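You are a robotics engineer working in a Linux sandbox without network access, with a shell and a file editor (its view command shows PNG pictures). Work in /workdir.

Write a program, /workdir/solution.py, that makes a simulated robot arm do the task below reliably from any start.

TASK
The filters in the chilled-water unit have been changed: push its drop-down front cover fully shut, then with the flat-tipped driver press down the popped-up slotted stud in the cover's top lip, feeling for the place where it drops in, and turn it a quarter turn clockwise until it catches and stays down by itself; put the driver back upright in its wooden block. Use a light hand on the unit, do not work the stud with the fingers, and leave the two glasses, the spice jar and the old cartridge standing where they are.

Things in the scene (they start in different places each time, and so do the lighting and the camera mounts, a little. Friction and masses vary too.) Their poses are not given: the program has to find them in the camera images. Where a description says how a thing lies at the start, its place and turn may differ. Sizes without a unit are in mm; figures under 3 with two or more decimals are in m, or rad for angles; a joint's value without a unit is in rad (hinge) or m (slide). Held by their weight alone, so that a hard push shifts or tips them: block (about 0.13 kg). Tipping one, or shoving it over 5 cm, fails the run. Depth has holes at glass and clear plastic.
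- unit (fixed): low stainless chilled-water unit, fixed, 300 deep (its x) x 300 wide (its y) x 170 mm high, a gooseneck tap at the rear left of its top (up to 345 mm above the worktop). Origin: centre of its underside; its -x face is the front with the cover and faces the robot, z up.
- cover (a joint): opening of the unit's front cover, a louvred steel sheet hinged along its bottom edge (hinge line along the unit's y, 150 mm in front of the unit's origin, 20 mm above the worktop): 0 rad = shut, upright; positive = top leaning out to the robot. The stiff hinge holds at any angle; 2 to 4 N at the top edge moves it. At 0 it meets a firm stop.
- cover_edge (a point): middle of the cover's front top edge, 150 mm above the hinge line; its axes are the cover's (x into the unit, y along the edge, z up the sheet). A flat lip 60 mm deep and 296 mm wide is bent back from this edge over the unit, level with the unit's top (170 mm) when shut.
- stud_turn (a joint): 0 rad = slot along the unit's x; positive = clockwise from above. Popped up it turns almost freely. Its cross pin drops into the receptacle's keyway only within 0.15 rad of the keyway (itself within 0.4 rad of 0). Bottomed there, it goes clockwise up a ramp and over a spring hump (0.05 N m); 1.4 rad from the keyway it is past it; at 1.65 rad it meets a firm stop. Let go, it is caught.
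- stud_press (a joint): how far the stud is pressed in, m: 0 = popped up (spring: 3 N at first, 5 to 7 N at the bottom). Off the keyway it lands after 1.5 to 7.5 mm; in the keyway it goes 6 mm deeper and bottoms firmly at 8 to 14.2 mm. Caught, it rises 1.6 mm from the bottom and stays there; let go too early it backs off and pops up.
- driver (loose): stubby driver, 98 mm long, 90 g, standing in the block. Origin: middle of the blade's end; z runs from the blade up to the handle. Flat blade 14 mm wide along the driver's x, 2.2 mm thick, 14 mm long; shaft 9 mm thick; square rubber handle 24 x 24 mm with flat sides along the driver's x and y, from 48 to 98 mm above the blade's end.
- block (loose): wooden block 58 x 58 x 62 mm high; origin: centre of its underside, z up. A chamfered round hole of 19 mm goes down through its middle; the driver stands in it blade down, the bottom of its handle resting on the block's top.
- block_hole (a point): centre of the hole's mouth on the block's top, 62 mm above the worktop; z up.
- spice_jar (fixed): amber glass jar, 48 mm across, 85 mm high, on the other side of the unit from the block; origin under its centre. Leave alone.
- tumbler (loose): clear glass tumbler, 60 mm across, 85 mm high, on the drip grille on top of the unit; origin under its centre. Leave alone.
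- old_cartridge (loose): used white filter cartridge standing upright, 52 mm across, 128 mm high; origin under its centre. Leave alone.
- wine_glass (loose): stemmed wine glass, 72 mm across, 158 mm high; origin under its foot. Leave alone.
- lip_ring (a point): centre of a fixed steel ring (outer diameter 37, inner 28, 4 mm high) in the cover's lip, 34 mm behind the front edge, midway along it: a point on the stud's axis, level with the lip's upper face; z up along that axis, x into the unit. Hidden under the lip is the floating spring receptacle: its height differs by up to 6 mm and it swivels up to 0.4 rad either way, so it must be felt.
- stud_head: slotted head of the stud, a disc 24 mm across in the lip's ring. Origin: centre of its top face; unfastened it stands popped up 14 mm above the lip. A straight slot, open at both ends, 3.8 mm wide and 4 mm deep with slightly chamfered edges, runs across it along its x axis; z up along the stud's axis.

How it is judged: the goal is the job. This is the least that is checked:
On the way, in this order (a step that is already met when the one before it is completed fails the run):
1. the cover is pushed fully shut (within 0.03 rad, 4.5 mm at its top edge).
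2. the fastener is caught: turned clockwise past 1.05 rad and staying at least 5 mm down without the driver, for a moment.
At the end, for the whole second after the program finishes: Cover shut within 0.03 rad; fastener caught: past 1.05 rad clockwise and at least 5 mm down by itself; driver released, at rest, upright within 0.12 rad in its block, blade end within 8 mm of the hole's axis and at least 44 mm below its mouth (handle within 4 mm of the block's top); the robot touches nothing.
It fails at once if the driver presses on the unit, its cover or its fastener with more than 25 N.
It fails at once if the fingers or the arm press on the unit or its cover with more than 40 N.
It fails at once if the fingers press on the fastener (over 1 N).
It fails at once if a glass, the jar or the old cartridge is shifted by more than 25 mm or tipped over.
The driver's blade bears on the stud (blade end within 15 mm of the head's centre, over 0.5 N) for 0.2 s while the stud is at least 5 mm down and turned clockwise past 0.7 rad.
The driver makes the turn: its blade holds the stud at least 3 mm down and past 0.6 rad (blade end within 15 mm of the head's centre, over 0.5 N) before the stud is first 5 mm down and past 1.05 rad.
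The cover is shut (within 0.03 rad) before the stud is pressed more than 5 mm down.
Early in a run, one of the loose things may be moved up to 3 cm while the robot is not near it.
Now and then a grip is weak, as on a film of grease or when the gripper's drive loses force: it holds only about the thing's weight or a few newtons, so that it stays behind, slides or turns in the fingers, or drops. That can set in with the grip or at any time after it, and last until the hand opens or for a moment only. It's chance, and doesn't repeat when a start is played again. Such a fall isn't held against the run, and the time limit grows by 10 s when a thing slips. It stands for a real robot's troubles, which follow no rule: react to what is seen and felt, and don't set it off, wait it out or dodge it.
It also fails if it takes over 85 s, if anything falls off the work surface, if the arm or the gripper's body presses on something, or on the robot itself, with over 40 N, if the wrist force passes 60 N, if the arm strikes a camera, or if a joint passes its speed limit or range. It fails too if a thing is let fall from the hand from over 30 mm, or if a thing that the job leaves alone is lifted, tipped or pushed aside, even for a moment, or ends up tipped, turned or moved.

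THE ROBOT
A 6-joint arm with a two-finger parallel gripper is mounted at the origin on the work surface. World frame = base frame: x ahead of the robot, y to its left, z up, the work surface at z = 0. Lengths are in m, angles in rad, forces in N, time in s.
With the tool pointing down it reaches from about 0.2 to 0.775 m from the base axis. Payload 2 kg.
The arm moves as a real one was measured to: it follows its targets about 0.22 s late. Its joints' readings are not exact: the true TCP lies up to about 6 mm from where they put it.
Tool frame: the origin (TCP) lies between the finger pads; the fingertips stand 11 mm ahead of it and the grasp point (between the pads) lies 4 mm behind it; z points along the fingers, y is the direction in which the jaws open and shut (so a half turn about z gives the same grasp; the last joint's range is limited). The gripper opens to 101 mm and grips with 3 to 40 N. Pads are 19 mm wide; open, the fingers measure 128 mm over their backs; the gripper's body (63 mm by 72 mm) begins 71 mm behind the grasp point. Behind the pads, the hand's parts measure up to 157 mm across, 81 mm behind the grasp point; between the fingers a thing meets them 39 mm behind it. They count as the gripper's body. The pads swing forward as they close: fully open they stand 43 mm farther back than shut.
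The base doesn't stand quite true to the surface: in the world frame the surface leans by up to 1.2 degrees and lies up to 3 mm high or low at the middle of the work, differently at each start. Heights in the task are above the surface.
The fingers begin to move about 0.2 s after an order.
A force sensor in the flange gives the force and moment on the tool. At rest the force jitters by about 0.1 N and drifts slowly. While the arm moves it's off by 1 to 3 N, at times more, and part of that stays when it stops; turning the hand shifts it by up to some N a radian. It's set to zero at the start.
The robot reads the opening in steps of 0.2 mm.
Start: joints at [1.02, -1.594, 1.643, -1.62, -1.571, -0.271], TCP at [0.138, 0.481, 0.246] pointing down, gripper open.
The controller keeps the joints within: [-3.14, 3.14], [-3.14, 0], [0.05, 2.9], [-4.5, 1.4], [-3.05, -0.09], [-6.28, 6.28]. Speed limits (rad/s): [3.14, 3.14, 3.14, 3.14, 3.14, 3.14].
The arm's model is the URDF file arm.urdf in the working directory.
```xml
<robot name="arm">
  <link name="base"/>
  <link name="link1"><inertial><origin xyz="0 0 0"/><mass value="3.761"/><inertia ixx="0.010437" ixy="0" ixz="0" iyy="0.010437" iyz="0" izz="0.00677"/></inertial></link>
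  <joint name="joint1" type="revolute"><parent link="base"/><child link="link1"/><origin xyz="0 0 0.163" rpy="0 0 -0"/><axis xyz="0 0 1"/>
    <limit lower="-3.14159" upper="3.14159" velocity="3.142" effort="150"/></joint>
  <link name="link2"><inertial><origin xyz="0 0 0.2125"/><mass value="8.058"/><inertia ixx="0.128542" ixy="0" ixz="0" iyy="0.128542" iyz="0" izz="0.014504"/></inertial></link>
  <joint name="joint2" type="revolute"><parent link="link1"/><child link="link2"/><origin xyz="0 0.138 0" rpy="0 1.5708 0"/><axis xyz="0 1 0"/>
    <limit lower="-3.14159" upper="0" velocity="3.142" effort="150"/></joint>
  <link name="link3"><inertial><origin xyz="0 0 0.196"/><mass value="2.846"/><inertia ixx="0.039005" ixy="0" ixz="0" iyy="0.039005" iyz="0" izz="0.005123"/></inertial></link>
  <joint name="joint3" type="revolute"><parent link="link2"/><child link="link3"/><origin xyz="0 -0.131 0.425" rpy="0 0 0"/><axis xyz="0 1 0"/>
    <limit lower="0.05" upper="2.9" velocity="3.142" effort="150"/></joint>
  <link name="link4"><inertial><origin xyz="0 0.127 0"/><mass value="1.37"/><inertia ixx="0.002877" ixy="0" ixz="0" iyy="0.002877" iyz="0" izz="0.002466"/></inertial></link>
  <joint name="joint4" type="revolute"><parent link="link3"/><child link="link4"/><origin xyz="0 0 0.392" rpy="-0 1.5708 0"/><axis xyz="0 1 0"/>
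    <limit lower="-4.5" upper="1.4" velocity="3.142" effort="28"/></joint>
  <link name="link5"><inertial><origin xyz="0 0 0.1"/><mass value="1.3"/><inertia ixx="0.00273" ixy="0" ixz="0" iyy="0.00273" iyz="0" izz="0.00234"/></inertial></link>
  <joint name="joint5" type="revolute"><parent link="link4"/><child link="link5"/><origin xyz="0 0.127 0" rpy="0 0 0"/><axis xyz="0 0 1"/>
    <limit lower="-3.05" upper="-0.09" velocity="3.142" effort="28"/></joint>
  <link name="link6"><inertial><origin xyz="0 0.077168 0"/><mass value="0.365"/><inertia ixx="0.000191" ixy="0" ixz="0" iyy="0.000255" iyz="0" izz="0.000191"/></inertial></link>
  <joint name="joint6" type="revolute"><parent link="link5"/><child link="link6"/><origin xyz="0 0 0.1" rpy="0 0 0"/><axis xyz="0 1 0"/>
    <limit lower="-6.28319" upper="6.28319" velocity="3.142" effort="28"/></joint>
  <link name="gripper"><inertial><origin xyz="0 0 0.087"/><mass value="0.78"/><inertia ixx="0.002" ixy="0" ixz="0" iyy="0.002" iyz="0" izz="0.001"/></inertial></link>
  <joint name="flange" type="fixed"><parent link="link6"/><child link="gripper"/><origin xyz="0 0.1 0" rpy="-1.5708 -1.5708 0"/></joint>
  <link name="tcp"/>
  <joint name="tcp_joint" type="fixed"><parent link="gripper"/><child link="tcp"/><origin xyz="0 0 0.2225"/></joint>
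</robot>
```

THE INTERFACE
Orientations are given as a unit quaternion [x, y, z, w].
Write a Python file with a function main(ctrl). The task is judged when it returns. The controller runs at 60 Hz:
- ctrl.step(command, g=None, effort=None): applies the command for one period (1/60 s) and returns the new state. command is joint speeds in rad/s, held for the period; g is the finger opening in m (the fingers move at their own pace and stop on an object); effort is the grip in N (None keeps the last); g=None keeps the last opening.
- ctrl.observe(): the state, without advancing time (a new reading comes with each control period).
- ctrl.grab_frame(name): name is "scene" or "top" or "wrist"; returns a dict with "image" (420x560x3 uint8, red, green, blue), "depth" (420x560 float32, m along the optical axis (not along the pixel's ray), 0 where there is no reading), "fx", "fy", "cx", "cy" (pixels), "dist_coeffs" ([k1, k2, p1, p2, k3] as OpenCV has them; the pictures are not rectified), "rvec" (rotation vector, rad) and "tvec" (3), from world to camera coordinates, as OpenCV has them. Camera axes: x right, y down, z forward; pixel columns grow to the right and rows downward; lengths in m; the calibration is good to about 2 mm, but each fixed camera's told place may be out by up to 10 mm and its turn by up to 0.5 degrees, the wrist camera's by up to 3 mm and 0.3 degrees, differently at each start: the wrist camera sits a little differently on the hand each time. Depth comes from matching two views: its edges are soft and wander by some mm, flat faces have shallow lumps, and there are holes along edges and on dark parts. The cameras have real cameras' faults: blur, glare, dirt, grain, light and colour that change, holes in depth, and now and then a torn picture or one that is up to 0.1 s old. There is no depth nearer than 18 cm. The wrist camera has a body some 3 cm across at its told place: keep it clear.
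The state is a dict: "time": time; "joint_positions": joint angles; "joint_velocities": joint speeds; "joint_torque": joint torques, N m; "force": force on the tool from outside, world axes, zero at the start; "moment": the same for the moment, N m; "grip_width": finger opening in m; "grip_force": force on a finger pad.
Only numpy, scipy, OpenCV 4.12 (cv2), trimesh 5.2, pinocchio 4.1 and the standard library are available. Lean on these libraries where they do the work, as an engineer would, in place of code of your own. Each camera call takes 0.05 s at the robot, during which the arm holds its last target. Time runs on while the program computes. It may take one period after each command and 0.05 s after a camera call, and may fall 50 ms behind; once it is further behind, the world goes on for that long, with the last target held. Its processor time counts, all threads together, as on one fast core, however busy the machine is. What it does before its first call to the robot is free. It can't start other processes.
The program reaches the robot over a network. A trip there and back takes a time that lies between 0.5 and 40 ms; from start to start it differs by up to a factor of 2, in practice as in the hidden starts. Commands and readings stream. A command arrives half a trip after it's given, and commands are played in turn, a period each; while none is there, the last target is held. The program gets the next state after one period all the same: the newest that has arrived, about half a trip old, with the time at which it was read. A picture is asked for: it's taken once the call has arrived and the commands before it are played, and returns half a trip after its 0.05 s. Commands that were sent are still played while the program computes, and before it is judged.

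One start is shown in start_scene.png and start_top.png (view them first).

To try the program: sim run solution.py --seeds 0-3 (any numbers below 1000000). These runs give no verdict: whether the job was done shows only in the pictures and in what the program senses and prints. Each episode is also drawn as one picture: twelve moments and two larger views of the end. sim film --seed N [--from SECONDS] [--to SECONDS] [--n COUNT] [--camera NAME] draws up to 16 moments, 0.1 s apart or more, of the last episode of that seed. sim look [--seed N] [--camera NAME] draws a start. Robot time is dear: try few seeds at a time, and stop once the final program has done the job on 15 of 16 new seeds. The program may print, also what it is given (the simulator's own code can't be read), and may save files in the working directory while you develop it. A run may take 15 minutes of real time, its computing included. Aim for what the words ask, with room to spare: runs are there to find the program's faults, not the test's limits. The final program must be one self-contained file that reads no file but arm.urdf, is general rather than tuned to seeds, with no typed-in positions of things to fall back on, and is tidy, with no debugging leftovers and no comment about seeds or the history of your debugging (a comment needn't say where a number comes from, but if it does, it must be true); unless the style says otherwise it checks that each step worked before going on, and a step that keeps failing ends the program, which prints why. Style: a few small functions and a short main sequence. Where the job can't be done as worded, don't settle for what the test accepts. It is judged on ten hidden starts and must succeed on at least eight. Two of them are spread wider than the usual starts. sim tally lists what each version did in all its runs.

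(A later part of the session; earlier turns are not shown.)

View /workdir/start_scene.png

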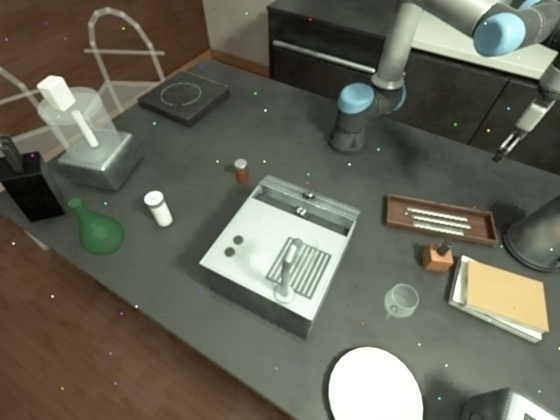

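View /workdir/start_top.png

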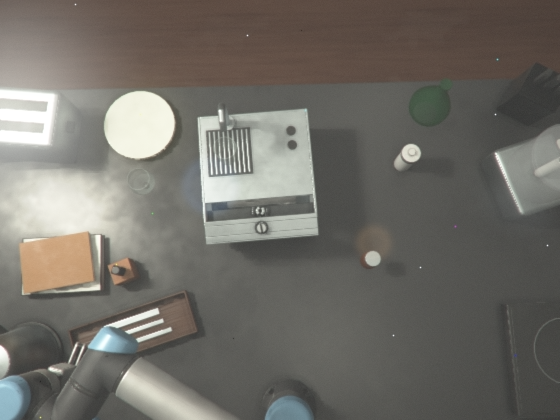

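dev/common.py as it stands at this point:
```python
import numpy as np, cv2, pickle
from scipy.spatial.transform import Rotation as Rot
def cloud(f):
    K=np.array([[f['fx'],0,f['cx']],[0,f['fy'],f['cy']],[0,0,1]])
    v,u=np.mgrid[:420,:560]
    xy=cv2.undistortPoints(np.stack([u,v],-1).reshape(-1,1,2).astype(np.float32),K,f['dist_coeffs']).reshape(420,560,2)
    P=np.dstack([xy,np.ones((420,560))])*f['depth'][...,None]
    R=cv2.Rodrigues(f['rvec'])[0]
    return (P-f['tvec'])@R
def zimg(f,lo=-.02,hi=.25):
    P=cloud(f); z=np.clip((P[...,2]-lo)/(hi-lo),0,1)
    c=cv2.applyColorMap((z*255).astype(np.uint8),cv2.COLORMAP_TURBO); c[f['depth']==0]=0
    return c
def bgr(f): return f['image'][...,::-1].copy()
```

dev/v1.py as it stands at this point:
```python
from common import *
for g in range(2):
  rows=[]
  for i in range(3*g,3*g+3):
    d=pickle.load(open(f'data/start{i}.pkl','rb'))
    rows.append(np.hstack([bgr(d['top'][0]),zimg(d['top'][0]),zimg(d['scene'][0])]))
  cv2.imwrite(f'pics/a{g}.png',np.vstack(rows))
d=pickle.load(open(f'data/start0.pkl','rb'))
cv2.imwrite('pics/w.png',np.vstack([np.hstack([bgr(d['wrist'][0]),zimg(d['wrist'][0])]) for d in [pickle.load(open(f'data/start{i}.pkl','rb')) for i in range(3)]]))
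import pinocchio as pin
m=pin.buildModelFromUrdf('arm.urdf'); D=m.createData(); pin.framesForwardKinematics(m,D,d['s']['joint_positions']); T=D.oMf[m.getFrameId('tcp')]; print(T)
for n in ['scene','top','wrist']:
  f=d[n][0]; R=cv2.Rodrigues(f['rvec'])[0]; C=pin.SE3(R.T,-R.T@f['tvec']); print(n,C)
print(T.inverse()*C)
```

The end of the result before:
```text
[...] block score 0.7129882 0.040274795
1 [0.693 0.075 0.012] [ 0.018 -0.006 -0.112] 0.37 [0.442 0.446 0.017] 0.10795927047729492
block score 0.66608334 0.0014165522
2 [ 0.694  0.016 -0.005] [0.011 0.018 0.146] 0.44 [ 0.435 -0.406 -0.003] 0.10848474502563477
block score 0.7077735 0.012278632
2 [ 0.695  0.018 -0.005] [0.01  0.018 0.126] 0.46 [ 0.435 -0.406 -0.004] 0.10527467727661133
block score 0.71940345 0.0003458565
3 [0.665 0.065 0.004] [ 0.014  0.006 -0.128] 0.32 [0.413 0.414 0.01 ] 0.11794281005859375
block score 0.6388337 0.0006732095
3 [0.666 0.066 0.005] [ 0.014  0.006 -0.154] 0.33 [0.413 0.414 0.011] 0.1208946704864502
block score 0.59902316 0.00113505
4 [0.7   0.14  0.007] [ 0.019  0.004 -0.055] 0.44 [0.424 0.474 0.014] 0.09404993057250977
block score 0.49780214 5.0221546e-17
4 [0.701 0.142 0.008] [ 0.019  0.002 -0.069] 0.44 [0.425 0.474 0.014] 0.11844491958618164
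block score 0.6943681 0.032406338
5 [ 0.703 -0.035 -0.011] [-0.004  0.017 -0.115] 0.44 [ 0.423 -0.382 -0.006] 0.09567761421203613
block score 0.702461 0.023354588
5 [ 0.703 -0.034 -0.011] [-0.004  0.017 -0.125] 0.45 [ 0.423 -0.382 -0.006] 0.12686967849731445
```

```bash
cd /workdir; cat > dev/logwrap.py <<'E'


import pickle as _pk, os as _os, traceback as _tb
_main = main
class _Log:
    def __init__(s, c): s.c=c; s.steps=[]; s.frames=[]; s.q=np.array(c.observe()['joint_positions'])
    def observe(s): return s.c.observe()
    def step(s, v, g=None, effort=None):
        st=s.c.step(v,g=g,effort=effort); s.q=s.q+np.array(v)/60; s.steps.append((s.q,st)); return st
    def grab_frame(s,n):
        f=s.c.grab_frame(n); s.frames.append((n,s.c.observe(),s.q,f)); return f
def main(ctrl):
    L=_Log(ctrl)
    try: _main(L)
    except Exception: print(_tb.format_exc())
    finally:
        i=len([x for x in _os.listdir('data') if x.startswith('run')])
        print('log',i,'t',ctrl.observe()['time'])
        _pk.dump((L.steps,L.frames),open(f'data/run{i}.pkl','wb'))
E
cat > dev/e1.py <<'E'
def main(ctrl):
    arm=Arm(ctrl)
    U,o,B=survey(View(ctrl.grab_frame('top')))
    print(U,o,B)
    arm.wait(0.02,g=0.0,effort=20)
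    def snap():
        arm.wait(0.5); ctrl.grab_frame('wrist'); ctrl.grab_frame('wrist')
    arm.move(U*hand(-0.25,0,0.29,0,-0.3)); snap()
    arm.move(U*hand(-0.2,0,0.27,0,0)); snap()
    def at(a,gap=0): return U*hand(-0.15-0.15*np.sin(a)-0.0095-gap,-0.06,0.02+0.15*np.cos(a)-0.012,0)
    T=at(o,0.03); arm.move(pose(z=0.08)*T); arm.move(T); arm.wait(0.4)
    f0=arm.state['force']; a=o+0.2; print('push',arm.state['time'])
    while a>-0.15:
        a-=DT*(0.25 if a>0.15 else 0.04)
        arm.step(arm.ik(at(a),arm.q))
        f=U.rotation.T@(arm.state['force']-f0)
        if f[0]<-9: break
    print('stop',a,arm.state['time']); arm.wait(0.6); snap()
    arm.move(at(a,0.02)); arm.move(pose(z=0.1)*at(a,0.02))
    arm.move(U*hand(-0.116,0,0.25,0)); snap()
    arm.move(U*hand(-0.16,0,0.23,0,-0.3)); snap()
    arm.move(U*hand(-0.116,0,0.25,1.5)); snap()
    arm.move(B*hand(0,0,0.28,0),spin=2)
    arm.wait(0.02,g=0.06)
    arm.move(B*hand(-0.03,0,0.17,0)); snap()
    arm.move(B*hand(-0.04,0,0.15,0,-0.3)); snap()
    arm.move(B*hand(0,0,0.15,0.8)); snap()
E
cat dev/base.py dev/e1.py dev/logwrap.py > dev/x.py; time sim run dev/x.py --seeds 1-2; ls pics
```

```text
seed 1: ran (22.28 s, 0.16 s of it while the program computed)
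  peaks (forces smoothed over 0.04 s; joint_speed as a share of its limit): {'wrist_N': 10.78, 'joint_speed': 0.37}
  printed:
    block score 0.6858736 0.024812032
      R =
      0.990637  -0.135064  0.0199224
      0.135253   0.990775 -0.0084526
     -0.018597   0.011068   0.999766
      p =     0.69517   0.0191454 -0.00539026
     0.4530268384215483   R =
       0.999802   4.715e-05   0.0199224
    0.000121272    0.999964  -0.0084526
     -0.0199221  0.00845333    0.999766
      p =    0.434819   -0.406013 -0.00379676
    
    push 6.3
    stop 0.3738601717548826 7.4167
    log 0 t 20.9
seed 2: ran (25.77 s, 0.07 s of it while the program computed)
  peaks (forces smoothed over 0.04 s; joint_speed as a share of its limit): {'wrist_N': 22.62, 'joint_speed': 0.51}
  printed:
    block score 0.695419 0.061552946
      R =
       0.994058     0.10862 -0.00703665
      -0.108718    0.993953  -0.0154522
     0.00531568   0.0161254    0.999856
      p =  0.693539 0.0742361 0.0121167
     0.3823988618465708   R =
        0.999975 -5.34397e-05  -0.00703665
    -5.52996e-05     0.999881   -0.0154522
      0.00703664    0.0154522     0.999856
      p =  0.441958  0.449865 0.0161513
    
    push 5.825
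    stop -0.005601138153428504 11.425
    log 1 t 24.4667
seed 1 drawn, picture: /workdir/pics/film_8_1.png
seed 2 drawn, picture: /workdir/pics/film_8_2.png
2 run
a0.png
a1.png
film_8_1.png
film_8_2.png
w.png

real	0m53.613s
user	0m0.032s
sys	0m0.012s
```

```bash
cd /workdir; cat >> dev/common.py <<'E'
def load(i): return pickle.load(open(f'data/run{i}.pkl','rb'))
def plot(path,t,panels,W=1500,H=220):
    out=[]
    cols=[(0,0,220),(0,150,0),(220,0,0),(0,0,0),(200,0,200),(0,160,200)]
    for name,Y in panels:
        Y=np.asarray(Y).reshape(len(t),-1); im=np.full((H,W,3),255,np.uint8)
        lo,hi=Y.min(),Y.max()+1e-9
        X=(t-t[0])/(t[-1]-t[0])*(W-70)+65
        for k in np.linspace(lo,hi,5):
            y=int(H-15-(k-lo)/(hi-lo)*(H-30)); cv2.line(im,(65,y),(W,y),(225,)*3); cv2.putText(im,f'{k:.3g}',(0,y+4),0,.4,(0,0,0))
        for s in np.arange(np.ceil(t[0]),t[-1],1):
            x=int((s-t[0])/(t[-1]-t[0])*(W-70)+65); cv2.line(im,(x,0),(x,H),(225,)*3); cv2.putText(im,f'{s:.0f}',(x,H-2),0,.35,(0,0,0))
        for j in range(Y.shape[1]):
            cv2.polylines(im,[np.c_[X,H-15-(Y[:,j]-lo)/(hi-lo)*(H-30)].astype(np.int32)],False,cols[j],1,cv2.LINE_AA)
        cv2.putText(im,name,(70,12),0,.5,(0,0,0)); out.append(im)
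    cv2.imwrite(path,np.vstack(out))
import pinocchio as pin
_m=pin.buildModelFromUrdf('arm.urdf'); _D=_m.createData()
def fk(q): pin.framesForwardKinematics(_m,_D,np.array(q)); return _D.oMf[_m.getFrameId('tcp')].copy()
def series(i,t0=0,t1=1e9):
    st,fr=load(i); st=[s for s in st if t0<=s[1]['time']<=t1]
    d={k:np.array([s[1][k] for s in st]) for k in st[0][1]}
    d['qc']=np.array([s[0] for s in st])
    d['pc']=np.array([fk(q).translation for q in d['qc']]); d['p']=np.array([fk(q).translation for q in d['joint_positions']])
    yaw=lambda q:np.arctan2(fk(q).rotation[1,0],fk(q).rotation[0,0])
    d['yawc']=np.unwrap([yaw(q) for q in d['qc']]); d['yaw']=np.unwrap([yaw(q) for q in d['joint_positions']])
    return d
E
cat > dev/p.py <<'E'
from common import *
import sys
d=series(int(sys.argv[1]),*map(float,sys.argv[2:4]))
p0=d['p'][0]
plot('pics/p.png',d['time'],[('force',d['force']),('moment',d['moment']),('Mz',d['moment'][:,2]),('xy mm cmd(r,g) act(b,k)',np.c_[d['pc'][:,:2]-p0[:2],d['p'][:,:2]-p0[:2]]*1e3),('z',np.c_[d['pc'][:,2],d['p'][:,2]]*1e3),('yaw',np.c_[d['yawc'],d['yaw']]),('grip',np.c_[d['grip_width']*1e3,d['grip_force']])],H=180)
E
python dev/p.py 1; cp pics/p.png pics/p1.png; python dev/p.py 0
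cat > dev/v2.py <<'E'
from common import *
for i in (0,1):
    st,fr=load(i); fr=[f[3] for f in fr if f[0]=='wrist'][::2]
    ims=[bgr(f) for f in fr]; cv2.imwrite(f'pics/a{i}.png',np.vstack([np.hstack(ims[k:k+3]) for k in (0,3,6)]))
ims=[zimg(f) for f in fr]; cv2.imwrite(f'pics/w.png',np.vstack([np.hstack(ims[k:k+3]) for k in (0,3,6)]))
E
python dev/v2.py
```

View /workdir/pics/p1.png

View /workdir/pics/p.png

View /workdir/pics/a0.png

View /workdir/pics/a1.png

View /workdir/pics/w.png

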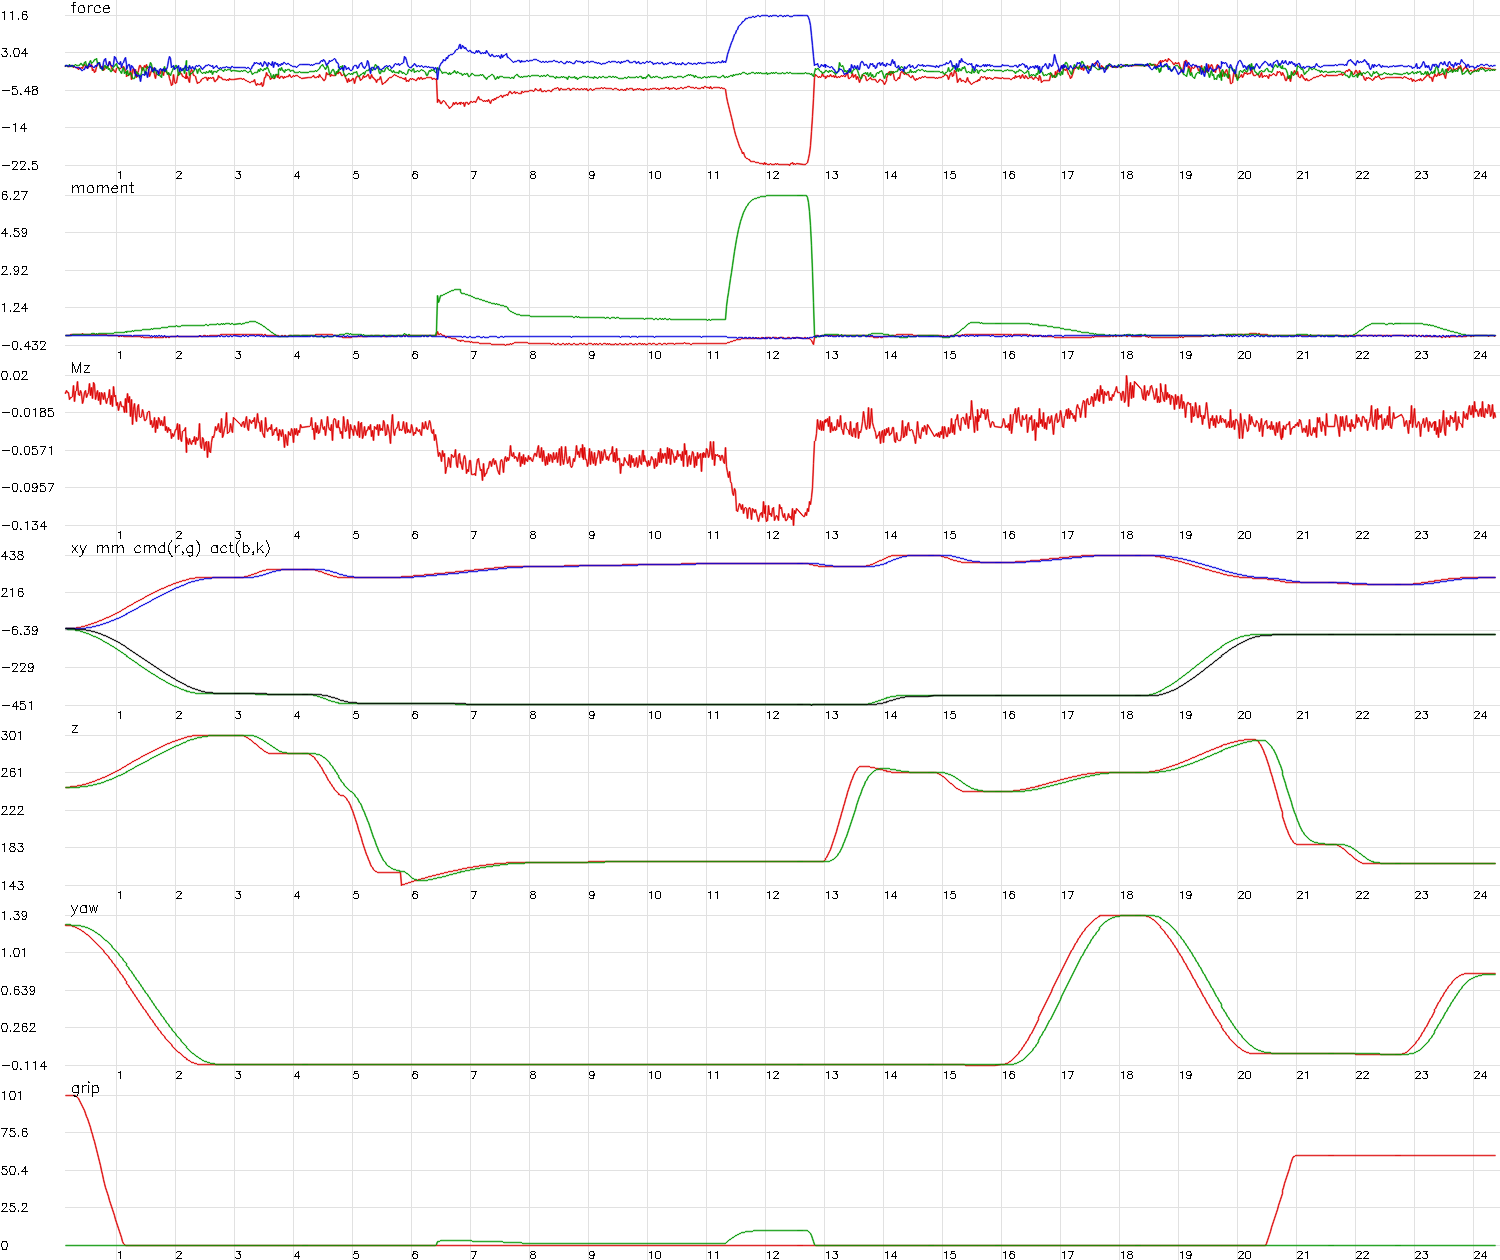

